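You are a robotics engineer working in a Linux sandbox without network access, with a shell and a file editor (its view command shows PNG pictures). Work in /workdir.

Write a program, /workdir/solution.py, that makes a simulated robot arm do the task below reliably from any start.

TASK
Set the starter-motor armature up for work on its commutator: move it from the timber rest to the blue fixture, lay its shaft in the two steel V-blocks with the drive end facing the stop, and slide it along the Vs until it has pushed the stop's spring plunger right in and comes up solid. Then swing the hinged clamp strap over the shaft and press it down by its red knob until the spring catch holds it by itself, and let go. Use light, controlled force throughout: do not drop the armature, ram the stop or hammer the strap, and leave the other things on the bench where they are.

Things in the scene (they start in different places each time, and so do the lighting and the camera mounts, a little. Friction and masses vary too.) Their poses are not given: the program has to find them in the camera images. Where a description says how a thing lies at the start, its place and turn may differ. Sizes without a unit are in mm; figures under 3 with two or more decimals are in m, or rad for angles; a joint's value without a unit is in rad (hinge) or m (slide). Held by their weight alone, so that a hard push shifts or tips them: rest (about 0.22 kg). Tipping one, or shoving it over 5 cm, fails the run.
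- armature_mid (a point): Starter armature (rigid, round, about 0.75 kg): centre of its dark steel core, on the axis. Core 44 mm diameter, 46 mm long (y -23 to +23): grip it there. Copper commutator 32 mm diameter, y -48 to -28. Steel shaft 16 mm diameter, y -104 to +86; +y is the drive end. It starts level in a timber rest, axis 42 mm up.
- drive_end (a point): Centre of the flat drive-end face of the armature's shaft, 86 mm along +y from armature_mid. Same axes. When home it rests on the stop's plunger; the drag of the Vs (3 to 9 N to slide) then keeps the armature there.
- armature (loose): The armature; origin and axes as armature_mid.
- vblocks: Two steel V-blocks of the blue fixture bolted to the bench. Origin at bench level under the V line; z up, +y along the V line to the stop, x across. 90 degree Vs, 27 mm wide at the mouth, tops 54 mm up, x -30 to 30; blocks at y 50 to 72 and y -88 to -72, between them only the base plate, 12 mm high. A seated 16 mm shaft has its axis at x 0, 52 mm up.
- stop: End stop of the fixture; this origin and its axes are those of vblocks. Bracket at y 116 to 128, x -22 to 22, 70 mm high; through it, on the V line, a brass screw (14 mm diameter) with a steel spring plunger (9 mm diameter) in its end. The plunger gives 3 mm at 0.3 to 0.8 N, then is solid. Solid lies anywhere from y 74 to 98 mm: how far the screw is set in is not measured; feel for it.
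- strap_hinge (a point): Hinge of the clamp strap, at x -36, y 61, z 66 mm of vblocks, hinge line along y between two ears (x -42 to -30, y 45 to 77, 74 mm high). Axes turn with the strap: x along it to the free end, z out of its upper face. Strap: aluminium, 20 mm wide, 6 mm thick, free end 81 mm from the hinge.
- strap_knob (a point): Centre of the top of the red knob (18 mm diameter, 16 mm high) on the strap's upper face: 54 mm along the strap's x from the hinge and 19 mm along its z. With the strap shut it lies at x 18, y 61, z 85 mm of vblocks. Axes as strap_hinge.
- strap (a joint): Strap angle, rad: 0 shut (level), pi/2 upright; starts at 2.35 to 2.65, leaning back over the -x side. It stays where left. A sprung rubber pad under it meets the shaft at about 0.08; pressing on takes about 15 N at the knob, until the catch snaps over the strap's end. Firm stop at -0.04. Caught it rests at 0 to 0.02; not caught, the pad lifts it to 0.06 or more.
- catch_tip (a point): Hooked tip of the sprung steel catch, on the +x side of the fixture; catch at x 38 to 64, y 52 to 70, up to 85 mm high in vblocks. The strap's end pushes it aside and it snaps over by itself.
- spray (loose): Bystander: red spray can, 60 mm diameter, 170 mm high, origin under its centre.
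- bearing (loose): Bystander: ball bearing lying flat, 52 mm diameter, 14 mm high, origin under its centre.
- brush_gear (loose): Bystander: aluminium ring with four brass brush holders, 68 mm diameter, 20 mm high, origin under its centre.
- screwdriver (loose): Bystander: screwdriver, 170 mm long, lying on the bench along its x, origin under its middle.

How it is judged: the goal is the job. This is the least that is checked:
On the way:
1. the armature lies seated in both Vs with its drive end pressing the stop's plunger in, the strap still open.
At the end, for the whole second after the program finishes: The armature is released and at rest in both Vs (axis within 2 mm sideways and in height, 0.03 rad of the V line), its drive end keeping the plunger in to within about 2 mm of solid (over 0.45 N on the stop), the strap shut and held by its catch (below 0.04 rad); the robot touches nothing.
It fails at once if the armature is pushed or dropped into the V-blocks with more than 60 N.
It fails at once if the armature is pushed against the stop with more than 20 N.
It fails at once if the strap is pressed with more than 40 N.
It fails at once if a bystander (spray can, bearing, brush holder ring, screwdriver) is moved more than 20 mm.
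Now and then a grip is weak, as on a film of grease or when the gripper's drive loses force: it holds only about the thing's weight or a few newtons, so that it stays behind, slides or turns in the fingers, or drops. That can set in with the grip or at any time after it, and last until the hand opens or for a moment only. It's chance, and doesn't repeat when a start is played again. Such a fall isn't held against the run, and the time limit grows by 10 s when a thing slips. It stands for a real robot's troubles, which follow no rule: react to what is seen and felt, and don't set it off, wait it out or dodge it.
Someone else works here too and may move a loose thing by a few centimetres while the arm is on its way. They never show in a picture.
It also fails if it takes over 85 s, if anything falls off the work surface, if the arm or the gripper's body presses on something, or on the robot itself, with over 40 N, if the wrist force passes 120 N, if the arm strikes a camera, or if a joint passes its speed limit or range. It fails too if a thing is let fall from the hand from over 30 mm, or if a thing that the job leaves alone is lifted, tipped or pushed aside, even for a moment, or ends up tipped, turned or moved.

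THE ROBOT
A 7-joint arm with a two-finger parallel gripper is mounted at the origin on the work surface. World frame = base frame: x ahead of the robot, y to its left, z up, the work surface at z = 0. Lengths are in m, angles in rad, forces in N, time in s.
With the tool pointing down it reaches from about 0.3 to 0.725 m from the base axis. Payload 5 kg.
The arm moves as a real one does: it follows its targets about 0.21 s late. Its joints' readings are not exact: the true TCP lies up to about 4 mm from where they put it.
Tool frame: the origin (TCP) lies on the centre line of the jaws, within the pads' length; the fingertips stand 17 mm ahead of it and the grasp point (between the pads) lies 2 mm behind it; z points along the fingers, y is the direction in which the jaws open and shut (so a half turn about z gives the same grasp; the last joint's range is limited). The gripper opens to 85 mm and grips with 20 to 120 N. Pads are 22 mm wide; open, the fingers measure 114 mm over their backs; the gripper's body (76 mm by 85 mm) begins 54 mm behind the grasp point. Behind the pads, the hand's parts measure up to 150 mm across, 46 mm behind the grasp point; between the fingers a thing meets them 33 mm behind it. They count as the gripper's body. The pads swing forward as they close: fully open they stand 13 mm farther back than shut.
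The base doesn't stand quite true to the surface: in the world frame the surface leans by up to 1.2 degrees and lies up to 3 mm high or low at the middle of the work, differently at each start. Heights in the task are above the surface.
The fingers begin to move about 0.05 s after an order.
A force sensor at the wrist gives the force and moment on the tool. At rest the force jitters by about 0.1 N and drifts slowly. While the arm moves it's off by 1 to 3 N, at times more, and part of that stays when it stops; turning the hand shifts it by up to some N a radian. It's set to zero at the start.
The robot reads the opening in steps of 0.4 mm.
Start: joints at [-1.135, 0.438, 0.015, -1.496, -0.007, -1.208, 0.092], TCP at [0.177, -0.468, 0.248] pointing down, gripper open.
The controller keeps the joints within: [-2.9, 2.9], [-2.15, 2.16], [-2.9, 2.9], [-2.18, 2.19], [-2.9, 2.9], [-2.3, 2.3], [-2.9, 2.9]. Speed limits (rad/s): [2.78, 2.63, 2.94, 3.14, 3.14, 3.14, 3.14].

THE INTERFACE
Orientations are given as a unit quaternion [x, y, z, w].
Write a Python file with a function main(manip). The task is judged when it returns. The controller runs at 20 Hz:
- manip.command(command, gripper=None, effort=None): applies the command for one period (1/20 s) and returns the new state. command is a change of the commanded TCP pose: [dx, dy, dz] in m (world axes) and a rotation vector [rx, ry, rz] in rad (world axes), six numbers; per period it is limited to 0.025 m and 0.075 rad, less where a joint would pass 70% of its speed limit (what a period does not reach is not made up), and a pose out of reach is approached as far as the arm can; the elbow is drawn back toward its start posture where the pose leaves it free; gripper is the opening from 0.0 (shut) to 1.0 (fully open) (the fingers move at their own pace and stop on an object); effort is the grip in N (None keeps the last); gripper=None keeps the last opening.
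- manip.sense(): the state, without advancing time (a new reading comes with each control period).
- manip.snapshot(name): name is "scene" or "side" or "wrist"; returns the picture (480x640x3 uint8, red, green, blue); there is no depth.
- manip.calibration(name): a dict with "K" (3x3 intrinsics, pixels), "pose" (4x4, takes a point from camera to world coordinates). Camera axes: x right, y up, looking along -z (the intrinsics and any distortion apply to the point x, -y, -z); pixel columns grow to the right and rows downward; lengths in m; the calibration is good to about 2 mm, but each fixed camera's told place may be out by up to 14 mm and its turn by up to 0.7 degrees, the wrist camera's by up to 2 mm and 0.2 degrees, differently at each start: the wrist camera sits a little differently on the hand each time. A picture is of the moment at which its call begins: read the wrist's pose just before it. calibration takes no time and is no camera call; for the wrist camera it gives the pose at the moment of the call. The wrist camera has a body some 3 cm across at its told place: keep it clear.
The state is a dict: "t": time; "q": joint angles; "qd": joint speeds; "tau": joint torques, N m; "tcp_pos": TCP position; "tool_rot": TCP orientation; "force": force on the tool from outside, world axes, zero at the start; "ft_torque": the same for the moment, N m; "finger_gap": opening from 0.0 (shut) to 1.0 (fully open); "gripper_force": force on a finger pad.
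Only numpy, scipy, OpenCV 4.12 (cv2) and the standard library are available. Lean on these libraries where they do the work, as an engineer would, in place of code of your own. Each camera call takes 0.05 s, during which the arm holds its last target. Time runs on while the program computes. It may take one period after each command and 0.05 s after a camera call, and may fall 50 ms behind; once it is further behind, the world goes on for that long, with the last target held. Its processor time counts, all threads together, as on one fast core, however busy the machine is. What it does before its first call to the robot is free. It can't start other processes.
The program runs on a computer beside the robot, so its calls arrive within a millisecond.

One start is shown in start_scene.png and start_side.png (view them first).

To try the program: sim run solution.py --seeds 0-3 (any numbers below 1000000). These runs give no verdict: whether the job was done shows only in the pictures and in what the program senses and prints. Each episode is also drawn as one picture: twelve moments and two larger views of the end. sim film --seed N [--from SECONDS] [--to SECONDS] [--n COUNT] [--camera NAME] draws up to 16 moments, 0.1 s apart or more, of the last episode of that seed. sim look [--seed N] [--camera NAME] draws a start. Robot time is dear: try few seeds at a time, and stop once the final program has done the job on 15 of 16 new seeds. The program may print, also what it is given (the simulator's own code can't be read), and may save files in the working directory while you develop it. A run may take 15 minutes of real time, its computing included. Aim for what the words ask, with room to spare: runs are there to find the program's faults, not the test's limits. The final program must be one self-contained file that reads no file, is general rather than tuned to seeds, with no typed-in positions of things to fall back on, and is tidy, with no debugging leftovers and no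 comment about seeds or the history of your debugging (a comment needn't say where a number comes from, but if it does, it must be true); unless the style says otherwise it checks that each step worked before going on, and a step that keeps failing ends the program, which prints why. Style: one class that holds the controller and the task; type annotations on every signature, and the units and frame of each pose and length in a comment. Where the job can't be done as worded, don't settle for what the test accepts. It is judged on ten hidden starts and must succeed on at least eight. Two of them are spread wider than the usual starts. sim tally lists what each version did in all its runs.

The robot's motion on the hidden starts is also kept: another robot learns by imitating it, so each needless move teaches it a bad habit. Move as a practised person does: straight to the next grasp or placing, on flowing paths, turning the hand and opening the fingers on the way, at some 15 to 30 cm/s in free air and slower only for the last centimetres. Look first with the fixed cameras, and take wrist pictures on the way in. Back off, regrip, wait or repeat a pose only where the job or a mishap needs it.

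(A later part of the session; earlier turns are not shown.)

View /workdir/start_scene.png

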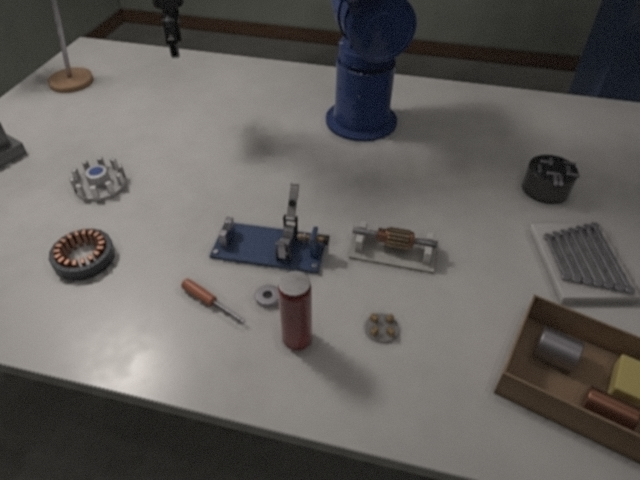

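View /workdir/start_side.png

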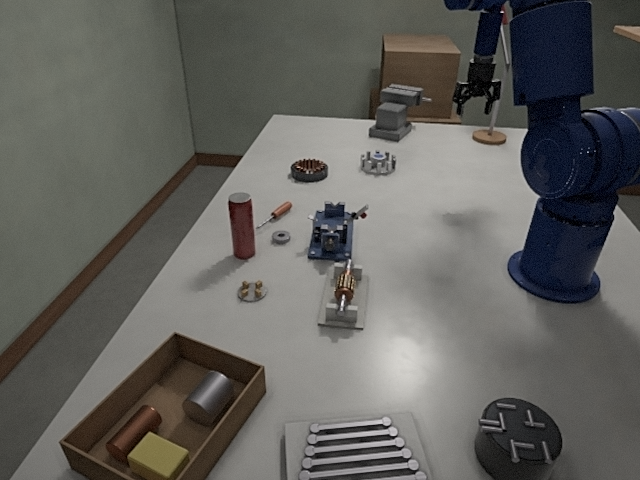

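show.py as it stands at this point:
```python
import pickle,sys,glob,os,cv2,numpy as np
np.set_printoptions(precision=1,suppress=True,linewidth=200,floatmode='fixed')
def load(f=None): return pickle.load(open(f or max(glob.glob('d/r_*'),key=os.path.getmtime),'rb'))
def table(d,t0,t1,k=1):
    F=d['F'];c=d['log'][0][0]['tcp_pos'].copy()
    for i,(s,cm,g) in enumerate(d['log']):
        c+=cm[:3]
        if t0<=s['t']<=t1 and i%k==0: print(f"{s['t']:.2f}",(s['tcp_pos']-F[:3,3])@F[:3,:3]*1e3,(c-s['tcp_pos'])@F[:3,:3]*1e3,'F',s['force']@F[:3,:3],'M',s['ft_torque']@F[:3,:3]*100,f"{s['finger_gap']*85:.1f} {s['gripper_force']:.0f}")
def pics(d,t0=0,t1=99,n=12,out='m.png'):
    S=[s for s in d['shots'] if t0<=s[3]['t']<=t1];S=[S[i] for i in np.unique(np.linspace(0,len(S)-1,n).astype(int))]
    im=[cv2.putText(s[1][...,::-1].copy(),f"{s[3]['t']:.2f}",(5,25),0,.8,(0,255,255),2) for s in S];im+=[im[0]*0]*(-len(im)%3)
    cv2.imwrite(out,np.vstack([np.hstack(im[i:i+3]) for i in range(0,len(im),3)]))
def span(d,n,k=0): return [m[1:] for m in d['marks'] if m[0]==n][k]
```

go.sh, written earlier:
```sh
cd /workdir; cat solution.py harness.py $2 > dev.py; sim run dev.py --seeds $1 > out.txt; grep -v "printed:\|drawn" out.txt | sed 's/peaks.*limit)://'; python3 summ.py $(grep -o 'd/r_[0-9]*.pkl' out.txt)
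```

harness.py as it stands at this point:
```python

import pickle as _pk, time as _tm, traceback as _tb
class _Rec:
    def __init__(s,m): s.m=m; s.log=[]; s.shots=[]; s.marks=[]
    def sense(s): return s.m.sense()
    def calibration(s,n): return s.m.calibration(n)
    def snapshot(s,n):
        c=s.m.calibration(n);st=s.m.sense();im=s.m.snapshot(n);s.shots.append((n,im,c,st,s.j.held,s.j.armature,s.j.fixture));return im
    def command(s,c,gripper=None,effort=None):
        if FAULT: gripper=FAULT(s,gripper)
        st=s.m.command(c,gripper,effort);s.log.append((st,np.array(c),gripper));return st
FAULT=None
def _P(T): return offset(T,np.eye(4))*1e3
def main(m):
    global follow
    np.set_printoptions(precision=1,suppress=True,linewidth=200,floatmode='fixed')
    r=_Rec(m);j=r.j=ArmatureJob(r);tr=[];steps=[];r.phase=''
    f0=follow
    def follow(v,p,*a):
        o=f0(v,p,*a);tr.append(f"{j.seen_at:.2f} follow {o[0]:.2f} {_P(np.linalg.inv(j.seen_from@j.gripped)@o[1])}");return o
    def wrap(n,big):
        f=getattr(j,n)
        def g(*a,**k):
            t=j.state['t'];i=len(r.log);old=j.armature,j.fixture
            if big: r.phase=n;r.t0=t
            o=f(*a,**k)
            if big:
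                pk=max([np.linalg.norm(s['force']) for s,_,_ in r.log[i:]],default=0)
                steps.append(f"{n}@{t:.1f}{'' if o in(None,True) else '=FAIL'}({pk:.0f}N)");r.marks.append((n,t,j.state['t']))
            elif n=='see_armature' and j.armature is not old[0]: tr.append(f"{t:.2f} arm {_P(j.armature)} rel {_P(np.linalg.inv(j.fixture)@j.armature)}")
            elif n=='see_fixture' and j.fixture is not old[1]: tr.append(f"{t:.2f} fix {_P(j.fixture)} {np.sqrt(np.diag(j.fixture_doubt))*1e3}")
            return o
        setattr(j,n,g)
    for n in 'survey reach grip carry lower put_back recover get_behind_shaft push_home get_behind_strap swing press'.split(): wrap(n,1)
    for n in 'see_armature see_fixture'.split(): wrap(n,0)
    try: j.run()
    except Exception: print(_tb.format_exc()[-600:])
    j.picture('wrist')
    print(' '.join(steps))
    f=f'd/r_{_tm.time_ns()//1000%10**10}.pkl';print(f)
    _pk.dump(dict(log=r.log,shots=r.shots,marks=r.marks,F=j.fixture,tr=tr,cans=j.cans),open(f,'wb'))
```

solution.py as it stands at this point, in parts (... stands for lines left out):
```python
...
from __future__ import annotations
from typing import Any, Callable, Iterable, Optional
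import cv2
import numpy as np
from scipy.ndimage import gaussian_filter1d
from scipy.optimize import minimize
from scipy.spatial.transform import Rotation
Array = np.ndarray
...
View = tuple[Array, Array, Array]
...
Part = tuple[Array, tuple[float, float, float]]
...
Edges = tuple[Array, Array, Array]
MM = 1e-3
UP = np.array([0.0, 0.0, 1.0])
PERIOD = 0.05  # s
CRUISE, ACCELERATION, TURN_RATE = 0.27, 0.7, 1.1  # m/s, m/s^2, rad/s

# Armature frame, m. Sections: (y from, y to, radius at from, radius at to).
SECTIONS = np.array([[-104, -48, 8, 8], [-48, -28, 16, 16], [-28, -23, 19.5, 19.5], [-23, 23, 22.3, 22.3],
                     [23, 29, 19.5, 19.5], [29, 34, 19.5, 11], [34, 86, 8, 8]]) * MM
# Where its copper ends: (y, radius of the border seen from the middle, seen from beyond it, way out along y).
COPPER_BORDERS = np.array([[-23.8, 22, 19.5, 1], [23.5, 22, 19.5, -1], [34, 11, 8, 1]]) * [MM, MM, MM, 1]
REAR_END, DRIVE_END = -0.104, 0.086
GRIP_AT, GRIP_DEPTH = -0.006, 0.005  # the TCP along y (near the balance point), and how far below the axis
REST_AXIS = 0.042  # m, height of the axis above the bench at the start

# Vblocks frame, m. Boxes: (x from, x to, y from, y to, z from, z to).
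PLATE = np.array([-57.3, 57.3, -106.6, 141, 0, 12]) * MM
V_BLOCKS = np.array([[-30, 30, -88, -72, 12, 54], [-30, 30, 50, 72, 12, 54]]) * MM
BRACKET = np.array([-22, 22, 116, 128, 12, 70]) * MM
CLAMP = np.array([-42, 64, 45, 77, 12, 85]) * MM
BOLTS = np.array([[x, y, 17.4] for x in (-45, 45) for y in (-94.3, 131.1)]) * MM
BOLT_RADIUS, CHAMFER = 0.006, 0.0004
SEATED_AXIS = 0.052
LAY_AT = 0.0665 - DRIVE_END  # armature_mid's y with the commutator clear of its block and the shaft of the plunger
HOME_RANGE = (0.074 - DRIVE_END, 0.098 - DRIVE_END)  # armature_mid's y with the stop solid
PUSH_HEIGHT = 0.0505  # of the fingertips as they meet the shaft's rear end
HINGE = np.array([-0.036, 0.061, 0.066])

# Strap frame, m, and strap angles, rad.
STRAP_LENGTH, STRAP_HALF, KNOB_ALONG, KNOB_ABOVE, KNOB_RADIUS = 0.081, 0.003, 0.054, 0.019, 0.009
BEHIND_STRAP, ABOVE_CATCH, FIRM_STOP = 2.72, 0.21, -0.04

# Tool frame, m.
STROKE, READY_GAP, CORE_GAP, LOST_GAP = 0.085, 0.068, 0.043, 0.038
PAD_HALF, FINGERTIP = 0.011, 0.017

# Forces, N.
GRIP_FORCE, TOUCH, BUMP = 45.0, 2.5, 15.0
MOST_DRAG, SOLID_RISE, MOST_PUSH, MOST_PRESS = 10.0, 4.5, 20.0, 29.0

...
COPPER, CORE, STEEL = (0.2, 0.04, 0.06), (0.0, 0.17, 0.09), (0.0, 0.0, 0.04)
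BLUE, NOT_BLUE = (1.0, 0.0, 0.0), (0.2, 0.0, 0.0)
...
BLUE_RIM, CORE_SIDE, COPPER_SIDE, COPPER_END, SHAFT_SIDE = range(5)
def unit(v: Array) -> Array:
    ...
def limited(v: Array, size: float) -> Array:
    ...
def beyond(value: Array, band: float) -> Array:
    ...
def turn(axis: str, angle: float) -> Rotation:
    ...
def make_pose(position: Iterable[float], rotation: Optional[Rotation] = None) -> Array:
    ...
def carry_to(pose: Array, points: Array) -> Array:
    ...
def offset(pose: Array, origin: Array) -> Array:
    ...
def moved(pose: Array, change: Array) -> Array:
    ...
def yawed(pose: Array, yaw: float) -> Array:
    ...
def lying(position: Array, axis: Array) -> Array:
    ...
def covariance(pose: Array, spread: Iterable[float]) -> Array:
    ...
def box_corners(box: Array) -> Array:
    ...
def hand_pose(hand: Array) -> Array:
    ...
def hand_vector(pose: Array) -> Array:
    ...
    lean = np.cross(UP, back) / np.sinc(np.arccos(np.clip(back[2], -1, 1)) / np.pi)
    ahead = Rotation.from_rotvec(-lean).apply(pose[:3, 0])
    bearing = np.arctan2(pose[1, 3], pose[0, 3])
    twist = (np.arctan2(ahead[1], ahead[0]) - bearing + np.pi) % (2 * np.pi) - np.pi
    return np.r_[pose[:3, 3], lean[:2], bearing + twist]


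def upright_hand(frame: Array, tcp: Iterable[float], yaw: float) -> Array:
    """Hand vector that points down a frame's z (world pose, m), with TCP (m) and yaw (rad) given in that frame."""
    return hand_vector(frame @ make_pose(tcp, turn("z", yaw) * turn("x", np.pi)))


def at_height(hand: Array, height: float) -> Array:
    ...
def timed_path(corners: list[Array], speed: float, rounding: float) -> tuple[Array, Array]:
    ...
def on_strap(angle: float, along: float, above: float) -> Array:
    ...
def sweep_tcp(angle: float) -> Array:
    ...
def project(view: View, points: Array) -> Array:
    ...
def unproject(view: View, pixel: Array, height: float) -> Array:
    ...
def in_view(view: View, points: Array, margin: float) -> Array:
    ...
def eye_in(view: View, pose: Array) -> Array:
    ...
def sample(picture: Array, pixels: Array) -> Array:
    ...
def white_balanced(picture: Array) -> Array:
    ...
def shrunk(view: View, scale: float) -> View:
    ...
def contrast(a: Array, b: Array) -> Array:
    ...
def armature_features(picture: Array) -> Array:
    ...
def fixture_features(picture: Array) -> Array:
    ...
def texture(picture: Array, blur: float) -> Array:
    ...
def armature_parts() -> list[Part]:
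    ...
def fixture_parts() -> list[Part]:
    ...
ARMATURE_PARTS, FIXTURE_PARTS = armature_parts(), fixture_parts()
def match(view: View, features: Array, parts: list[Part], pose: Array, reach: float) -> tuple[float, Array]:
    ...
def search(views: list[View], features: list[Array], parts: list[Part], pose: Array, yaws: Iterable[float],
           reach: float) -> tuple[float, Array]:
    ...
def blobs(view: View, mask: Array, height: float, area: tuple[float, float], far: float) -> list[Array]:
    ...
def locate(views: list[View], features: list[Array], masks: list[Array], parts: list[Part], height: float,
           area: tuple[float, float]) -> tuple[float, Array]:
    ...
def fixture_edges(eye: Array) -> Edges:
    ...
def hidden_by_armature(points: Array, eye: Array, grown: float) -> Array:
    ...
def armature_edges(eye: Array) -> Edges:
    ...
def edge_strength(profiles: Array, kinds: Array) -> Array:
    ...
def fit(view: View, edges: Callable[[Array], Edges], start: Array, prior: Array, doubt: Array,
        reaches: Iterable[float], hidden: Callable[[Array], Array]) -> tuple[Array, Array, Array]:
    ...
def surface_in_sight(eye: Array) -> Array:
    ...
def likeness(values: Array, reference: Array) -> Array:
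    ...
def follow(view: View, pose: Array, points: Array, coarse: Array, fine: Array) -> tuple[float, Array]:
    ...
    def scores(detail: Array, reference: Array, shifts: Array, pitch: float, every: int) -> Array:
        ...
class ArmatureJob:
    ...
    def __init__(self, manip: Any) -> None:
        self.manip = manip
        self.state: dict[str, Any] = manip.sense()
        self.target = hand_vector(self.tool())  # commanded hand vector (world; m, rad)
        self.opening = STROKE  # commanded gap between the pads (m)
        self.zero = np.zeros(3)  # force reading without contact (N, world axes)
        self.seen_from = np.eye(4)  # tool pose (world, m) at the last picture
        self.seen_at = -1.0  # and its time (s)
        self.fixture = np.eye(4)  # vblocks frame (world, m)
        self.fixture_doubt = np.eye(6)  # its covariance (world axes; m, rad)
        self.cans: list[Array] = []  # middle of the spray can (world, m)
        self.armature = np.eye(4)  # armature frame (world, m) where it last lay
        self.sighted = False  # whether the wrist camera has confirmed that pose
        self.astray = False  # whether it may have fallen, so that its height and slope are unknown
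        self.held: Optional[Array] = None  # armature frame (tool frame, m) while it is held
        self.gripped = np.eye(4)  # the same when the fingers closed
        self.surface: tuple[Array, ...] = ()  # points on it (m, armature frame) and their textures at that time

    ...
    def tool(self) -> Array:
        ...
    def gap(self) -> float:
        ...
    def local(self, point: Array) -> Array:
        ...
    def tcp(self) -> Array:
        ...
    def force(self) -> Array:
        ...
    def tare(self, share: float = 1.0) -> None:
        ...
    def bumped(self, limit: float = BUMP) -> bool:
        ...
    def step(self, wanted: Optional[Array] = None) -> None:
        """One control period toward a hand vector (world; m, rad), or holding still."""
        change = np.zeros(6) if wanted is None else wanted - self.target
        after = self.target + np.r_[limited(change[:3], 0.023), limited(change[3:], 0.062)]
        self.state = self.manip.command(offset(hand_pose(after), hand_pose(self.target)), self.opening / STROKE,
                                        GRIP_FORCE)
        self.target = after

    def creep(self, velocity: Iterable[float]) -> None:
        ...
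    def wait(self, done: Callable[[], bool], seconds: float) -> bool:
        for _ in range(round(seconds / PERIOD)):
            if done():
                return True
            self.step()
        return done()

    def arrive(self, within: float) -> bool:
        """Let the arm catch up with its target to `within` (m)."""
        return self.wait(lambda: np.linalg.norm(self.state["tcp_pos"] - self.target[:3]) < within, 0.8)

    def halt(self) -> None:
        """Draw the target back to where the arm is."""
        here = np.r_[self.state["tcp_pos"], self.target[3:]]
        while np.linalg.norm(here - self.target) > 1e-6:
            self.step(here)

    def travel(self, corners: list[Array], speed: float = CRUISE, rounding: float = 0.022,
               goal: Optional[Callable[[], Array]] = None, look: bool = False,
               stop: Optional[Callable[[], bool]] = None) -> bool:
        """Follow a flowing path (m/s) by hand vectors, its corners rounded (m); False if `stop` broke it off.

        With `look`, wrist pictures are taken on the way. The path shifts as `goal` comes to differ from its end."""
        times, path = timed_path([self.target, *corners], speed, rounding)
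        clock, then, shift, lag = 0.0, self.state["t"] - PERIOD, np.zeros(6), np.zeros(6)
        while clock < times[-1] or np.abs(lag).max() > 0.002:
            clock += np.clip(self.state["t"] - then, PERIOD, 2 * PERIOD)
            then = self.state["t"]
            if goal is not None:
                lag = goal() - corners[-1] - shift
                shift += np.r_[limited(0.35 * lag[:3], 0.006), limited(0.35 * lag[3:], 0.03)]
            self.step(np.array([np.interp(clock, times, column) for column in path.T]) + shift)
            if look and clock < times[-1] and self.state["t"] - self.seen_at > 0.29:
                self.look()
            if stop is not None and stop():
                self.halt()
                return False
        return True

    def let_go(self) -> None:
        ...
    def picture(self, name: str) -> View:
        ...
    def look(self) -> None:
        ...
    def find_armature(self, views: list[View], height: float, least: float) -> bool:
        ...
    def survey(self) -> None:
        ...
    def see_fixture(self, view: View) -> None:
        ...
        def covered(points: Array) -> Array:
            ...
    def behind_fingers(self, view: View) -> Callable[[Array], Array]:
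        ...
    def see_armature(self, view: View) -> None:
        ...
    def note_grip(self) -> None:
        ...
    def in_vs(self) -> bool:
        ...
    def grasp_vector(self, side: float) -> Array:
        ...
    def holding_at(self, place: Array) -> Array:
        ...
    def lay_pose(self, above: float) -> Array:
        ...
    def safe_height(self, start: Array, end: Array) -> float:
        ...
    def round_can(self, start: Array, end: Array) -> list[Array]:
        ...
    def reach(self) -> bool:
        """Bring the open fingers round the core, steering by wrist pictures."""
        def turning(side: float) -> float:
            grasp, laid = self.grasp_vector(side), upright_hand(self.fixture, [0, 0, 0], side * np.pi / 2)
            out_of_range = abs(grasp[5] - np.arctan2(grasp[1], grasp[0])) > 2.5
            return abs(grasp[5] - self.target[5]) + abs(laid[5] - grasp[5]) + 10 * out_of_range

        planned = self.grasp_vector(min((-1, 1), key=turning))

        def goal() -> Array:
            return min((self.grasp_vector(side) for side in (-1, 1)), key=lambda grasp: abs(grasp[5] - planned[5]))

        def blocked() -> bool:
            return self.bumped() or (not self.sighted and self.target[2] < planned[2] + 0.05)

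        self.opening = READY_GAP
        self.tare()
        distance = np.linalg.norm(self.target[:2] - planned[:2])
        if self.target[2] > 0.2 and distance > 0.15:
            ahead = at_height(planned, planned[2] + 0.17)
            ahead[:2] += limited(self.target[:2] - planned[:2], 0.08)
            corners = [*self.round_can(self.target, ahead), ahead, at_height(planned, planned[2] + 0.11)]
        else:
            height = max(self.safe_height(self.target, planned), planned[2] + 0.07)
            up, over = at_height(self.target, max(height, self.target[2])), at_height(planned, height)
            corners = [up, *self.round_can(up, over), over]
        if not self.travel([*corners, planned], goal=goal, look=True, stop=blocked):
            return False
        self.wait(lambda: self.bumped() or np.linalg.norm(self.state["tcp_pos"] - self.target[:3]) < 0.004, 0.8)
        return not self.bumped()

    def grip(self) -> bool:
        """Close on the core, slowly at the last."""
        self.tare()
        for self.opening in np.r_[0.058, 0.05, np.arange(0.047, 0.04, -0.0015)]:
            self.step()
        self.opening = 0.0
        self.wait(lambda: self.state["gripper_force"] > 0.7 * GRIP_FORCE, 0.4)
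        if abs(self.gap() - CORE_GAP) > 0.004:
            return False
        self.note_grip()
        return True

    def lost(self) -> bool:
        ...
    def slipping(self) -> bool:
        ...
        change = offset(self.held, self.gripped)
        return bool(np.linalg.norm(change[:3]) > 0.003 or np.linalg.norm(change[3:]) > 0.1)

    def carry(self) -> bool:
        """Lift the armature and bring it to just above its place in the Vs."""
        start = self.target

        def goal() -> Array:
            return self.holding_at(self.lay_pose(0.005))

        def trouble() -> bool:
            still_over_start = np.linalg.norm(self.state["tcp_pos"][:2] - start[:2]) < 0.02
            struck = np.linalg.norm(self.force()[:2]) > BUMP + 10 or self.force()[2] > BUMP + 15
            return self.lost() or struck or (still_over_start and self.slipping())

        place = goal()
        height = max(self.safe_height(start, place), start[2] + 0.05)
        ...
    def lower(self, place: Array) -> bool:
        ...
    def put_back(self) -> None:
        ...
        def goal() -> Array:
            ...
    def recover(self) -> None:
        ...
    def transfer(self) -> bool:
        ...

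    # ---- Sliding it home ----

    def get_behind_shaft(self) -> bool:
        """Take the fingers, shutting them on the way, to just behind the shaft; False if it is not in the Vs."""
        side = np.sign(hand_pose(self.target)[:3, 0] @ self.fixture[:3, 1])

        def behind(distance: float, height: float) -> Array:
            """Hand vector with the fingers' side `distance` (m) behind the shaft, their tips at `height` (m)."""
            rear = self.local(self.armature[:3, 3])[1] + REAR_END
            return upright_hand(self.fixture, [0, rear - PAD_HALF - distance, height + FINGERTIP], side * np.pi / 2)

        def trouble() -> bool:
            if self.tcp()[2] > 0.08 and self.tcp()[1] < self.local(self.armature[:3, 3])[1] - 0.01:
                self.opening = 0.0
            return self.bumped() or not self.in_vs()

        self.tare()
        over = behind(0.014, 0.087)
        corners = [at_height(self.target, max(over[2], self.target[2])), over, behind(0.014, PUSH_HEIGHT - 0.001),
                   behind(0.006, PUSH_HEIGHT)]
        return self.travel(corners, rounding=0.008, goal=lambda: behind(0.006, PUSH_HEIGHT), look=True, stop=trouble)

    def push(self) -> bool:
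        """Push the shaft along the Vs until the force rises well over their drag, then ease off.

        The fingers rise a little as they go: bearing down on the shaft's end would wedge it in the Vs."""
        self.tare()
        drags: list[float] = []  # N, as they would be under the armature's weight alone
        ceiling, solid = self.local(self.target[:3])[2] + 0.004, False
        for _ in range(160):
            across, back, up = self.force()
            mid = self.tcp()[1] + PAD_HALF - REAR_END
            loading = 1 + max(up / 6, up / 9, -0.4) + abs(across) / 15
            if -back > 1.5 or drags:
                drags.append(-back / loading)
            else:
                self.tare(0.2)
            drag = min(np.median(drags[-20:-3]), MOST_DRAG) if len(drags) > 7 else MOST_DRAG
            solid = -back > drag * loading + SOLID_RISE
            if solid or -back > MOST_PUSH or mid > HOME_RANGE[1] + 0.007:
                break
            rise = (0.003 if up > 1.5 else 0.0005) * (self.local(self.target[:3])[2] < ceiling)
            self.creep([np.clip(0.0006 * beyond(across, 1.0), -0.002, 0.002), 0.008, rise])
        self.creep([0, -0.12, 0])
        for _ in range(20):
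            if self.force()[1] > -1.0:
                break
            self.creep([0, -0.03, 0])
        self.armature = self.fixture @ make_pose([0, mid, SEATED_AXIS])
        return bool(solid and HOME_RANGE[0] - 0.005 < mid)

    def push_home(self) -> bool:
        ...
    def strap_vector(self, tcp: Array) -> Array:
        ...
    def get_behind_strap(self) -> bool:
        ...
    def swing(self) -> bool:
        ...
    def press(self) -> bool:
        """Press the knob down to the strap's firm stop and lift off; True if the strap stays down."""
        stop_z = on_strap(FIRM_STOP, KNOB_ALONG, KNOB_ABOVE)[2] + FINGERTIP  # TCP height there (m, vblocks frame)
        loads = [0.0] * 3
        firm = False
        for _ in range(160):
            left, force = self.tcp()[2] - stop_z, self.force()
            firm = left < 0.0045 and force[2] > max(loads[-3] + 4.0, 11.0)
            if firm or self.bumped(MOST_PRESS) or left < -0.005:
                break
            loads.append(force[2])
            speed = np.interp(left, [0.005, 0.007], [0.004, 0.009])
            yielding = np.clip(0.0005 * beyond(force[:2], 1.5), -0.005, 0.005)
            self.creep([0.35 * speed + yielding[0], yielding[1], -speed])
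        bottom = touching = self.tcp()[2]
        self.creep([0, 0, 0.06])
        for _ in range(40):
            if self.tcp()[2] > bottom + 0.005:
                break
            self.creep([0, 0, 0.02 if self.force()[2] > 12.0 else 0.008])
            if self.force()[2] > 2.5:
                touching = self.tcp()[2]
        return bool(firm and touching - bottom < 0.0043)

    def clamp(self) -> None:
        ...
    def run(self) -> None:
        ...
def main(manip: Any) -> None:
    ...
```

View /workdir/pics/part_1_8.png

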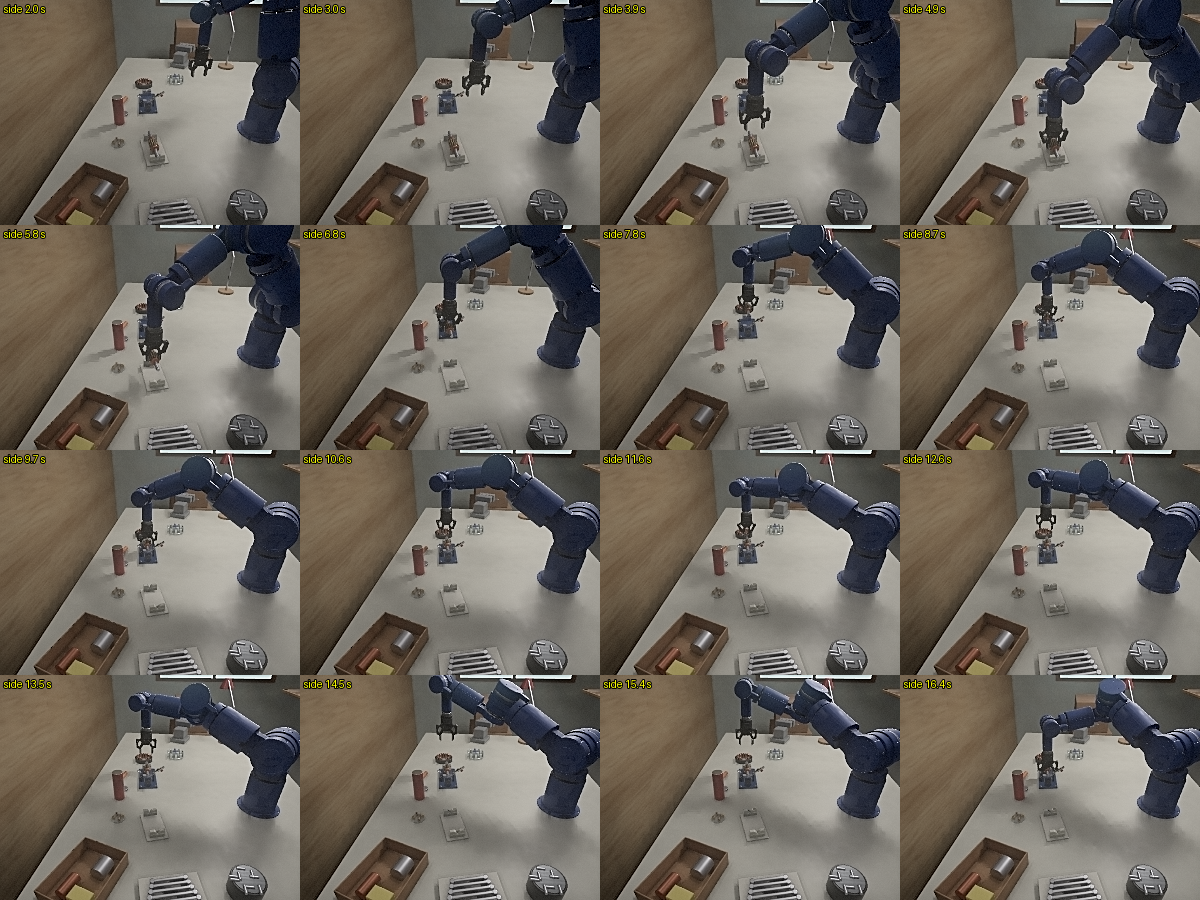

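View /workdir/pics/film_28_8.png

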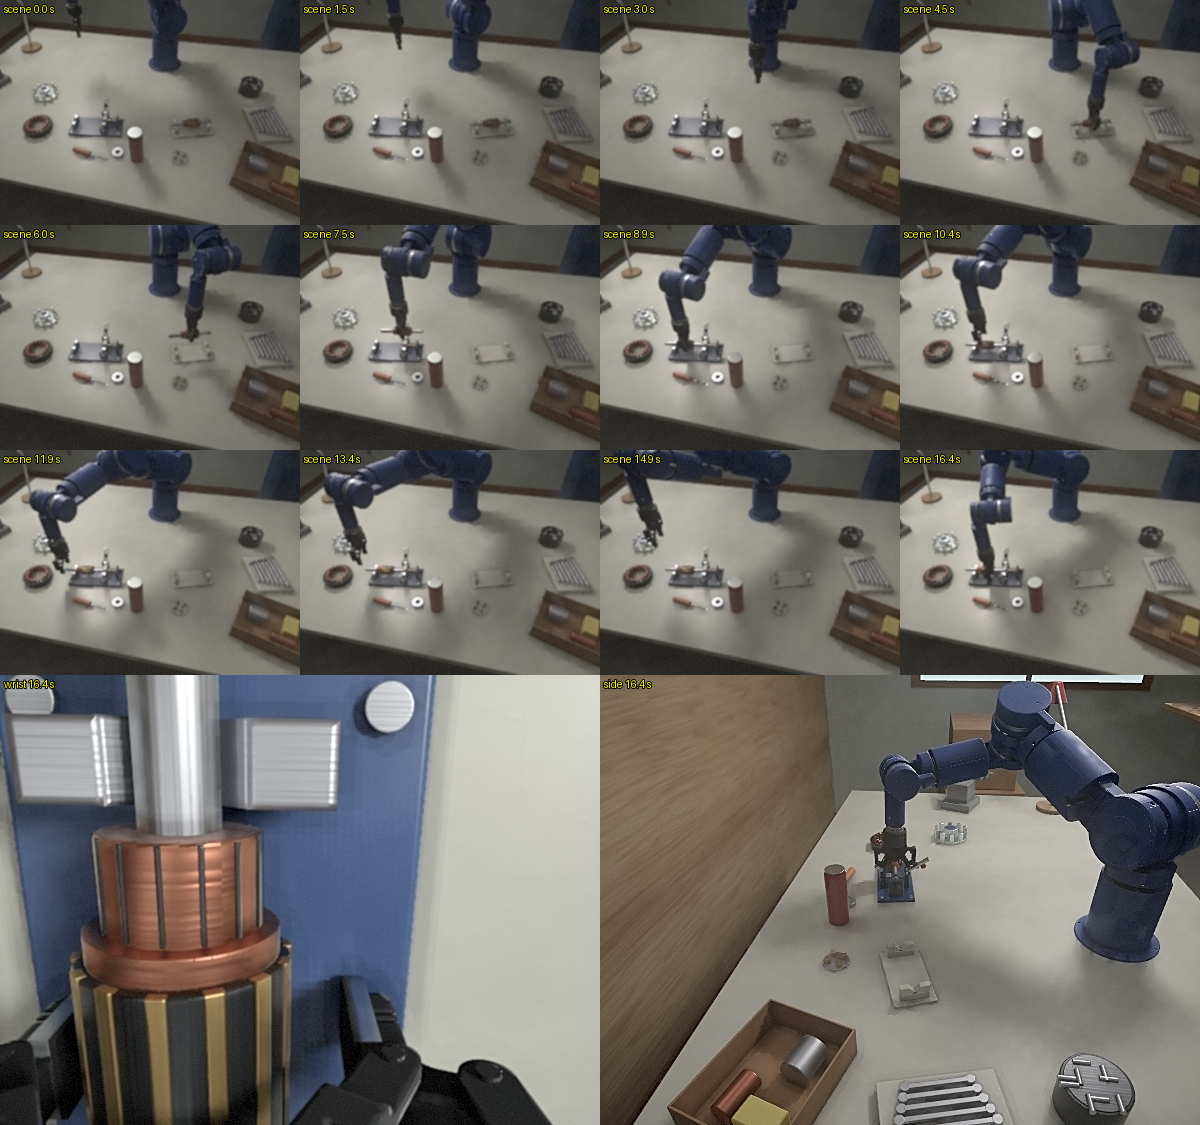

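```bash
cd /workdir; python3 -c "
from show import *
from scipy.optimize import least_squares
from scipy.spatial.transform import Rotation as R
np.set_printoptions(precision=4,floatmode='maxprec')
L=[s for f in glob.glob('d/r_47*') for s,_,_ in load(f)['log']][::5]
P=np.array([s['tcp_pos'] for s in L]);Z=R.from_quat([s['tool_rot'] for s in L]).as_matrix()[:,:,2];q=np.array([s['q'] for s in L])
def fk(x,q):
    T=np.tile(np.eye(3),(len(q),1,1));p=np.zeros((len(q),3));
    for i,(ax,sg,l) in enumerate((('z',1,x[0]),('y',1,0),('z',1,x[1]),('y',-1,0),('z',1,x[2]),('y',x[4],0),('z',1,x[3]))):
        T=T@R.from_euler(ax,sg*q[:,i]).as_matrix();p=p+T[:,:,2]*l
    return p
for sg in (1,-1):
  o=least_squares(lambda x:(fk(np.r_[x,sg],q)-P).ravel(),[.35,.4,.4,.3]);print(o.x,o.fun.std())
print(q.min(0),q.max(0))
"
```

```text
[-0.0912  0.4871  0.2975  0.0023] 0.02118626320536856
[-0.0795  0.4864  0.3005  0.0087] 0.021200623836094095
[-1.1347  0.1717 -0.1087 -2.0107 -0.2431 -1.3511  0.0375] [ 0.8639  1.0946  0.3314 -0.7562  0.1129 -0.583   2.4145]
```

```bash
cd /workdir; cat > kin.py <<'E'
from show import *
from scipy.optimize import least_squares
from scipy.spatial.transform import Rotation as R
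import itertools
np.set_printoptions(precision=4,floatmode='maxprec')
L=[s for f in glob.glob('d/r_47*') for s,_,_ in load(f)['log']][::9]
P=np.array([s['tcp_pos'] for s in L]);Z=R.from_quat([s['tool_rot'] for s in L]).as_matrix()[:,:,2];q=np.array([s['q'] for s in L])
for s4,s6 in itertools.product((1,-1),(1,-1)):
    T=np.tile(np.eye(3),(len(q),1,1));C=[]
    for i,(ax,sg) in enumerate((('z',1),('y',1),('z',1),('y',s4),('z',1),('y',s6),('z',1))):
        T=T@R.from_euler(ax,sg*q[:,i]).as_matrix()
        if i in(0,2,4,6): C+=[T[:,:,2].ravel(),T[:,:,0].ravel(),T[:,:,1].ravel()]
    x,*_=np.linalg.lstsq(np.array(C).T,P.ravel(),rcond=None);print(s4,s6,x,(np.array(C).T@x-P.ravel()).std(),abs(T[:,:,2]-Z).max())
E
python3 kin.py
```

```text
1 1 [-0.008   0.126   0.109   0.3871  0.4911 -0.097   0.2995 -0.0714 -0.0474 -0.0436 -0.0015  0.0059] 0.01905069107259833 1.5672412015726755
1 -1 [-0.1481  0.0994  0.0948  0.6318  0.3752 -0.0418  0.1365 -0.2577 -0.0946  0.1303  0.0064  0.0028] 0.018620854101782026 1.9998949289488341
-1 1 [-0.0026  0.0101  0.1043  0.4143  0.0037 -0.0886  0.3281  0.0144 -0.0566  0.0104 -0.0009  0.0001] 0.0021205919132715133 1.8952012462236785
-1 -1 [ 0.331  -0.      0.0998  0.4201  0.     -0.0827  0.3407 -0.     -0.0598  0.3418 -0.     -0.    ] 2.1741101633801396e-16 8.881784197001252e-16
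```

```bash
cd /workdir; python3 - <<'E'
t=open('solution.py').read()
def rep(a,b):
    global t
    assert t.count(a)==1,(t.count(a),a)
    t=t.replace(a,b)
rep("# Tool frame, m.\n","""# Arm, m: the shoulder's height, the wrist's distance behind the TCP, and how far from the shoulder it may be.
SHOULDER, WRIST_BACK, NEAREST_WRIST, FARTHEST_WRIST = 0.331, 0.342, 0.378, 0.73

# Tool frame, m.
""")
rep("def upright_hand(",'''def within_reach(pose: Array) -> Array:
    """The world tool pose (m), leaned about its TCP as far as it takes to keep the wrist within the arm's reach.

    Far out it leans mainly about the tool's x, which keeps the fingers square to the shaft."""
    wrist = pose[:3, 3] - WRIST_BACK * pose[:3, 2] - SHOULDER * UP
    distance, outward = np.linalg.norm(wrist), unit(wrist * [1, 1, 0])
    too_far, too_near = 0.006 * np.logaddexp(0, np.array([distance - FARTHEST_WRIST, NEAREST_WRIST - distance]) / 0.006)
    sideways = unit(outward - 0.9 * (outward @ pose[:3, 0]) * pose[:3, 0])
    shift = too_near * outward - too_far * sideways / max(sideways @ unit(wrist), 0.5)
    return moved(pose, np.r_[0, 0, 0, limited(np.cross(UP, shift) / WRIST_BACK, 0.5)])


def upright_hand(''')
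rep("""        self.target = hand_vector(self.tool())  # commanded hand vector (world; m, rad)
""","""        self.commanded = self.tool()  # the tool pose that the robot has been told so far (world, m)
        self.target = hand_vector(self.commanded)  # the hand vector that is wanted (world; m, rad)
""")
a=t.index("        change = np.zeros(6) if wanted");b=t.index("    def creep")
t=t[:a]+'''        if wanted is not None:
            self.target = wanted
        change = offset(within_reach(hand_pose(self.target)), self.commanded)
        change = np.r_[limited(change[:3], 0.023), limited(change[3:], 0.065)]
        self.state = self.manip.command(change, self.opening / STROKE, GRIP_FORCE)
        self.commanded = moved(self.commanded, change)

'''+t[b:]
a=t.index("    def arrive(");b=t.index("    def travel")
t=t[:a]+'''    def arrive(self, within: float) -> bool:
        """Let the arm catch up with its target to `within` (m), unless it meets something."""
        def there() -> bool:
            return self.bumped() or np.linalg.norm(self.state["tcp_pos"] - self.target[:3]) < within

        if not self.wait(there, 1.0):
            self.commanded = self.tool()  # the robot cut some commands short: make them up
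            if not self.wait(there, 1.0):
                raise RuntimeError("the arm cannot reach its target")
        return not self.bumped()

    def halt(self) -> None:
        """Draw the target back to where the arm is."""
        self.step(np.r_[self.state["tcp_pos"], self.target[3:]])
        self.wait(lambda: np.linalg.norm(self.commanded[:3, 3] - self.target[:3]) < 1e-6, 0.3)

'''+t[b:]
rep('''        if not self.travel([*corners, planned], goal=goal, look=True, stop=blocked):
            return False
        self.wait(lambda: self.bumped() or np.linalg.norm(self.state["tcp_pos"] - self.target[:3]) < 0.004, 0.8)
        return not self.bumped()
''','''        return self.travel([*corners, planned], goal=goal, look=True, stop=blocked) and self.arrive(0.004)
''')
rep('''        """Close on the core, slowly at the last."""
        self.tare()
        for self.opening in np.r_[0.058, 0.05, np.arange(0.047, 0.04, -0.0015)]:
            self.step()
''','''        """Close on the core, slowly at the last, easing upward because the pads swing down as they close."""
        self.tare()
        for gap in np.r_[0.058, 0.05, np.arange(0.047, 0.04, -0.0015)]:
            self.opening = gap
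            self.creep([0, 0, 0.01])
''')
rep("-0.006, 0.005  # the TCP","-0.009, 0.006  # the TCP")
rep("self.lay_pose(0.005)","self.lay_pose(0.006)")
rep("PUSH_HEIGHT = 0.0505  # of the fingertips as they meet the shaft's rear end","PUSH_HEIGHT = 0.0495  # of the fingertips as they set off toward the shaft's rear end")
a=t.index("        def behind(distance");b=t.index("        def trouble() -> bool:\n            if self.tcp()[2] > 0.08")
t=t[:a]+'''        def goal() -> Array:
            rear = self.local(self.armature[:3, 3])[1] + REAR_END
            return upright_hand(self.fixture, [0, rear - PAD_HALF - RUN_UP, PUSH_HEIGHT + FINGERTIP], side * np.pi / 2)

'''+t[b:]
a=t.index("        over = behind(0.014");b=t.index("    def push(self)")
t=t[:a]+'''        behind = goal()
        height = max(behind[2] + 0.037, self.target[2])
        return self.travel([at_height(self.target, height), at_height(behind, height), behind], rounding=0.01,
                           goal=goal, look=True, stop=trouble)

'''+t[b:]
rep("HINGE = np","RUN_UP = 0.011  # from there to the shaft; it gets the joints moving steadily before they bear a load\nHINGE = np")
a=t.index("        drags: list[float]");b=t.index("        self.creep([0, -0.12, 0])")
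t=t[:a]+'''        drags: list[float] = []  # N, as they would be under the armature's weight alone
        start, mid, solid, touched = self.local(self.target[:3]), -np.inf, False, False
        for _ in range(160):
            across, back, up = self.force()
            before, mid = mid, self.tcp()[1] + PAD_HALF - REAR_END  # armature_mid's y (m, vblocks frame)
            loading = 1 + max(up / 6, up / 9, -0.4) + abs(across) / 15
            touched = touched or -back > 1.5
            if not touched:
                self.tare(0.2)
            elif -back > 1.5 and mid - before > 0.0002:
                drags.append(-back / loading)
            drag = min(np.median(drags[-20:-2]), MOST_DRAG) if len(drags) > 6 else MOST_DRAG
            solid = -back > drag * loading + SOLID_RISE
            if solid or -back > MOST_PUSH or mid > HOME_RANGE[1] + 0.007:
                break
            _, ahead, risen = self.local(self.target[:3]) - start
            setting_off = ahead < 0.005 and not touched
            rise = 0.004 if setting_off else 0.003 if up > 1.0 else 0.0004
            self.creep([np.clip(0.0006 * beyond(across, 1.0), -0.002, 0.002), 0.014 if setting_off else 0.008,
                        rise * (risen < 0.0055)])
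'''+t[b:]
rep('''        stop_z = on_strap(FIRM_STOP, KNOB_ALONG, KNOB_ABOVE)[2] + FINGERTIP  # TCP height there (m, vblocks frame)
''','''        stop_z = on_strap(FIRM_STOP, KNOB_ALONG, KNOB_ABOVE)[2] + FINGERTIP  # the TCP's there (m, vblocks frame)
''')
rep('''            left, force = self.tcp()[2] - stop_z, self.force()
            firm = left < 0.0045 and force[2] > max(loads[-3] + 4.0, 11.0)
''','''            force = self.force()
            if force[2] > 3.0 >= max(loads):
                stop_z += np.clip(self.tcp()[2] - CATCH_TRAVEL - stop_z, 0.0, 0.006)
            left = self.tcp()[2] - stop_z
            firm = left < 0.0045 and force[2] > max(loads[-3] + 4.0, 14.0)
''')
rep("np.interp(left, [0.005, 0.007], [0.004, 0.009])","np.interp(left, [0.004, 0.006], [0.004, 0.009])")
rep("BEHIND_STRAP, ABOVE_CATCH, FIRM_STOP = 2.72, 0.21, -0.04","CATCH_TRAVEL = 0.0098  # of the knob, from where the strap meets the catch down to the firm stop\nBEHIND_STRAP, ABOVE_CATCH, FIRM_STOP = 2.72, 0.23, -0.04")
open('solution.py','w').write(t)
h=open('harness.py').read()
h=h.replace("except Exception: print(_tb.format_exc()[-600:])\n    j.picture('wrist')","except BaseException: print(_tb.format_exc()[-400:])\n    else: j.picture('wrist')")
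open('harness.py','w').write(h)
E
cat >> summ.py <<'E'
    import solution as S
    out=[]
    for f in sys.argv[1:]:
        d=load(f);x=d['shots'][-1];v=(x[1],x[2]['K'],x[2]['pose'])
        Y,X=np.meshgrid(np.arange(-.11,.15,.0004),np.arange(-.04,.07,.0004))
        out.append(cv2.putText(S.sample(x[1],S.project(v,S.carry_to(d['F'],np.stack([X,Y,X*0+.052],-1))))[...,::-1].copy(),f[-8:-4],(0,20),0,.7,(0,255,255),2))
    out+=[out[0]*0]*(-len(out)%3);cv2.imwrite('m.png',np.vstack([np.hstack(out[i:i+3]) for i in range(0,len(out),3)]))
E
python3 -c "
from solution import *
for r,y,z in((.66,-.4,.07),(.72,-.4,.07),(.7,0,.26),(.3,0,.08),(.34,0,.08),(.177,-.468,.248),(.6,0,.05)):
  for yaw in(-1.5,0):
    p=within_reach(hand_pose(np.r_[r,y,z,0,0,yaw]));print(r,y,z,yaw,hand_vector(p)[3:5].round(3),np.linalg.norm(p[:3,3]-.342*p[:3,2]-[0,0,.331]).round(3))
"; bash go.sh 8-13
```

View /workdir/m.png

```text
0.66 -0.4 0.07 -1.5 [ 0.    -0.158] 0.73
0.66 -0.4 0.07 0 [-0.205 -0.034] 0.732
0.72 -0.4 0.07 -1.5 [ 0.002 -0.329] 0.732
0.72 -0.4 0.07 0 [-0.446 -0.08 ] 0.74
0.7 0 0.26 -1.5 [ 0.004 -0.065] 0.73
0.7 0 0.26 0 [-0.    -0.065] 0.73
0.3 0 0.08 -1.5 [0.    0.189] 0.374
0.3 0 0.08 0 [-0.     0.189] 0.374
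0.34 0 0.08 -1.5 [-0.     0.076] 0.377
0.34 0 0.08 0 [-0.     0.076] 0.377
0.177 -0.468 0.248 -1.5 [-0. -0.] 0.563
0.177 -0.468 0.248 0 [-0. -0.] 0.563
0.6 0 0.05 -1.5 [ 0. -0.] 0.603
0.6 0 0.05 0 [-0. -0.] 0.603
seed 8: ran (24.56 s, 0.26 s of it while the program computed)
   {'wrist_N': 18.83, 'joint_speed': 0.34}
    The armature is home and clamped.
    survey@0.0(0N) reach@0.4(3N) grip@4.6(7N) carry@5.0(10N) lower@8.4(8N) get_behind_shaft@9.9(3N) push_home@11.5(14N) get_behind_strap@14.8(3N) swing@17.4(3N) press@19.2(20N)
    d/r_4954156409.pkl
seed 9: ran (25.22 s, 0.28 s of it while the program computed)
   {'wrist_N': 20.76, 'joint_speed': 0.28}
    The armature is home and clamped.
    survey@0.0(0N) reach@0.4(2N) grip@3.6(20N) carry@4.0(21N) lower@7.5(7N) get_behind_shaft@8.6(2N) push_home@10.3(13N) get_behind_strap@15.4(2N) swing@18.0(9N) press@19.9(19N)
    d/r_4951179671.pkl
seed 10: ran (24.81 s, 0.26 s of it while the program computed)
   {'wrist_N': 19.15, 'joint_speed': 0.33}
    The armature is home and clamped.
    survey@0.0(0N) reach@0.4(2N) grip@4.1(8N) carry@4.5(10N) lower@7.4(8N) get_behind_shaft@8.8(2N) push_home@10.5(9N) get_behind_strap@15.3(2N) swing@17.8(4N) press@19.7(20N)
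    d/r_4932485264.pkl
seed 11: ran (24.46 s, 0.21 s of it while the program computed)
   {'wrist_N': 19.5, 'joint_speed': 0.33}
    The armature is home and clamped.
    survey@0.0(0N) reach@0.3(2N) grip@4.1(6N) carry@4.6(8N) lower@8.0(7N) get_behind_shaft@9.9(2N) push_home@11.5(17N) get_behind_strap@14.8(2N) swing@17.3(7N) press@19.2(20N)
    d/r_4952179988.pkl
seed 12: ran (23.44 s, 0.29 s of it while the program computed)
   {'wrist_N': 24.76, 'joint_speed': 0.27}
    The armature is home and clamped.
    survey@0.0(0N) reach@0.4(2N) grip@3.3(22N) carry@3.8(23N) lower@6.9(7N) get_behind_shaft@8.2(3N) push_home@9.8(12N) get_behind_strap@13.4(2N) swing@16.0(5N) press@17.9(25N)
    d/r_4969498342.pkl
seed 13: ran (23.02 s, 0.28 s of it while the program computed)
   {'wrist_N': 27.36, 'joint_speed': 0.32}
    The armature is home and clamped.
    survey@0.0(0N) reach@0.4(3N) grip@3.3(23N) carry@3.8(27N) lower@6.6(7N) get_behind_shaft@7.5(3N) push_home@9.2(13N) get_behind_strap@13.2(2N) swing@15.8(9N) press@17.7(21N)
    d/r_4982021014.pkl
6 run
d/r_4954156409.pkl fix [ 637.1 -239.2] cans [array([754.9,   8.9,  85.0])]
  lay [  0.9 -29.7  47.2] W [ 0.1  0.3 -6.9] COM 1.1337482477663607
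   [' [  1.1 -18.8  51.4  -1.5  -9.7  -7.0]', ' [  1.8 -19.4  52.7  -1.2 -10.2 -11.4]']
  push y [-0.2 -0.3 -0.3 -0.8 -0.3 -0.2  5.3  5.9  5.5  5.7  6.1  5.7  5.8  7.8  8.8 12.9 12.1]
  push z [-0.2  0.1 -0.0  0.2  0.1 -0.2 -1.2 -0.6 -1.0 -0.8 -0.6 -0.4 -0.5  1.3  2.5  1.0  0.7]
  tcp z [69.8 68.3 68.1 68.0 68.0 68.0 68.0 67.9 67.9] end [   3.9 -123.1   67.8] tail [ 9.2 10.6 11.9 12.9 13.9 13.5 13.7 12.1 -0.2]
  press bottom [ 11.0  60.5 101.4] Fz [ 0  0  0  0  1  0  0  7  9 12 16 16  9 11 10  8  7 10 11 11 12 11 12 16 16  7  6  6  5  4  0  0  0] lift 2.6452192450017975
d/r_4951179671.pkl fix [457.2 315.5] cans [array([781.6, 102.5,  85.0])]
  lay [  0.1 -28.3  49.6] W [-0.2 -0.2 -6.7] COM -2.1684433338584816
   [' [ -0.1 -19.8  53.6   1.1  -7.5  13.0]', ' [  1.7 -19.1  51.5   2.0  -9.2  -8.8]']
  push y [ 0.4  0.3  0.6  0.4  0.3  0.5  4.8  4.4  4.8  4.3  3.9  3.9  3.8  3.9  3.7  3.8  3.5  3.5  3.6  3.6  3.5  3.6  3.9  3.9  9.1 11.4]
  push z [-0.7 -0.2 -0.2 -0.2  0.1 -0.1 -1.4 -1.8 -1.2 -2.0 -2.0 -2.4 -2.6 -2.5 -2.3 -2.5 -2.6 -2.6 -2.8 -2.5 -2.6 -2.7 -2.6 -2.4 -2.3 -2.3]
  tcp z [70.3 68.4 68.3 69.0 69.1 69.3 69.3 69.6 69.7 69.9 70.2 70.3 70.4] end [   1.0 -107.2   70.4] tail [ 3.8  6.4  9.1 12.3 12.3 12.3 11.4  2.3  0.1]
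  press bottom [ 12.1  59.9 100.9] Fz [ 0  0  0  0  0  0  0  5  7 10 15  6  8  9  8  7  6  9 10 10 10 11 11 16 17  9  7  6  5  5  3  0  0] lift 2.6567610246640783
d/r_4932485264.pkl fix [ 504.4 -214.4] cans [array([748.9,  56.1,  85.0])]
  lay [  0.3 -30.3  47.6] W [-0.1  0.1 -7.9] COM 3.1523628834326867
   [' [ -0.1 -20.4  53.3  -4.3  -8.4   7.1]', ' [  2.1 -20.3  53.2  -4.5  -9.8 -19.7]']
  push y [ 0.5  0.1 -0.2  0.0  0.1 -0.1  5.1  4.8  3.7  4.0  4.1  3.8  3.8  3.9  4.3  4.6  4.7  4.6  4.7  3.8  3.8  3.9  3.9  6.8]
  push z [-0.3 -0.1  0.0  0.3 -0.1 -0.1 -1.2 -1.3 -2.5 -2.7 -2.5 -2.6 -2.3 -2.5 -1.8 -1.4 -1.3 -1.3 -1.3 -1.6 -2.8 -3.0 -3.2 -3.2]
  tcp z [72.4 67.4 65.8 68.8 68.9 69.1 69.3 69.4 69.5 69.6 69.9 70.1] end [   2.5 -110.4   70.3] tail [ 4.0  3.9  6.6  8.0  8.5  6.8  6.9  5.5 -0.7]
  press bottom [ 10.8  60.2 102.0] Fz [ 0  0  0  0  0  0  4  6 10  8  6  8  8  7  6  9  9  9  9 10 11 12 19 13  7  6  6  5  4  0  0] lift 2.6512604066571157
d/r_4952179988.pkl fix [ 466.9 -285.3] cans [array([840.3,  37.1,  85.0])]
  lay [  2.9 -31.5  46.6] W [ 0.3  0.1 -6.8] COM 0.9103149006726697
   [' [  0.3 -19.2  50.5  -1.9   3.2   2.0]', ' [  1.3 -19.8  51.5  -1.6   3.5  -1.3]']
  push y [ 0.1 -0.3  0.1 -0.2  0.1  3.4  3.7  3.3  3.3  4.7  4.9  4.7  4.5  5.0  5.0 16.2 -0.6]
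  push z [-0.3  0.3  0.3  0.7  0.3 -2.0 -2.4 -2.5 -2.4 -0.9 -0.8 -0.8 -1.2 -1.3 -1.2 -1.5 -0.3]
  tcp z [72.1 67.1 65.9 68.6 68.9 69.0 69.1 69.2 69.5] end [   4.4 -123.9   69.5] tail [ 5.0  9.4 12.3 16.7 16.2 16.0 12.8  1.5 -0.6]
  press bottom [ 11.5  60.5 101.5] Fz [ 0  0  0  0  0  0  0  6 10 13 11  9 10  9  8  6  9 10 10 11 11 11 17 18 10  7  7  6  5  5  0  0] lift 2.6018237920155514
d/r_4969498342.pkl fix [435.3 193.6] cans [array([813.9,  68.8,  85.0])]
  lay [ -0.0 -28.3  47.5] W [-0.3  0.1 -6.5] COM -2.368174275418299
   [' [ -1.0 -20.1  52.8   2.9   5.1   5.7]']
  push y [ 0.3 -0.2  0.1 -0.3 -0.1  0.0  7.1  4.4  3.8  3.4  3.4  3.4  3.5  3.4  3.4  3.5  4.9  5.6]
  push z [-0.3 -0.1 -0.4  0.1  0.3  0.2  1.1 -2.2 -2.9 -2.9 -2.9 -2.9 -2.8 -2.6 -2.9 -2.6 -2.6 -2.9]
  tcp z [71.2 68.1 68.1 68.3 68.8 69.2 69.4 69.6 69.7] end [   0.9 -119.6   69.7] tail [ 3.7  4.9  7.6  9.8 11.9  5.6  3.5  2.1 -0.3]
  press bottom [13.4 60.0 99.8] Fz [ 1  0  0  1  0  0  0  0  8 11 15 25 11 10 10 10  8  8  8 10 10 11 11 12 12 17 18 13  8  7  7  6  5  5  0] lift 2.569715904938718
d/r_4982021014.pkl fix [459.0 103.3] cans [array([777.0,  53.0,  85.0])]
  lay [ -0.2 -26.6  50.2] W [ 0.3  0.3 -6.6] COM 0.41920910086783264
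   [' [  1.6 -20.0  52.9  -2.0  -7.6 -10.2]', ' [  0.7 -20.7  53.4  -1.7  -8.6  -2.7]']
  push y [-0.4 -0.4 -0.3 -0.5 -0.3 -0.8 -0.0  3.1  6.8  4.0  3.3  2.8  2.9  3.0  3.1  6.1  3.0  3.1  2.9 13.0 -0.5]
  push z [-0.1  0.2  0.2  0.3  0.1 -0.1 -0.1 -2.2  2.9 -0.6 -1.7 -1.9 -2.5 -2.5 -2.0  1.2 -2.4 -2.5 -2.5 -2.2  0.0]
  tcp z [70.6 68.5 67.8 69.0 69.1 69.5 70.1 70.4 70.4 70.8 71.0] end [   0.6 -114.9   71.0] tail [ 2.9  3.2  4.7  7.8 13.0  8.8  4.7  2.9 -0.5]
  press bottom [ 13.1  59.3 100.9] Fz [ 0  0  0  0  0  0  0  6  8 11 13  5  9  9  9  8  7 10 10 10 11 11 11 18 19 13  7  6  6  5  5  2  0] lift 2.5712724989228803
```

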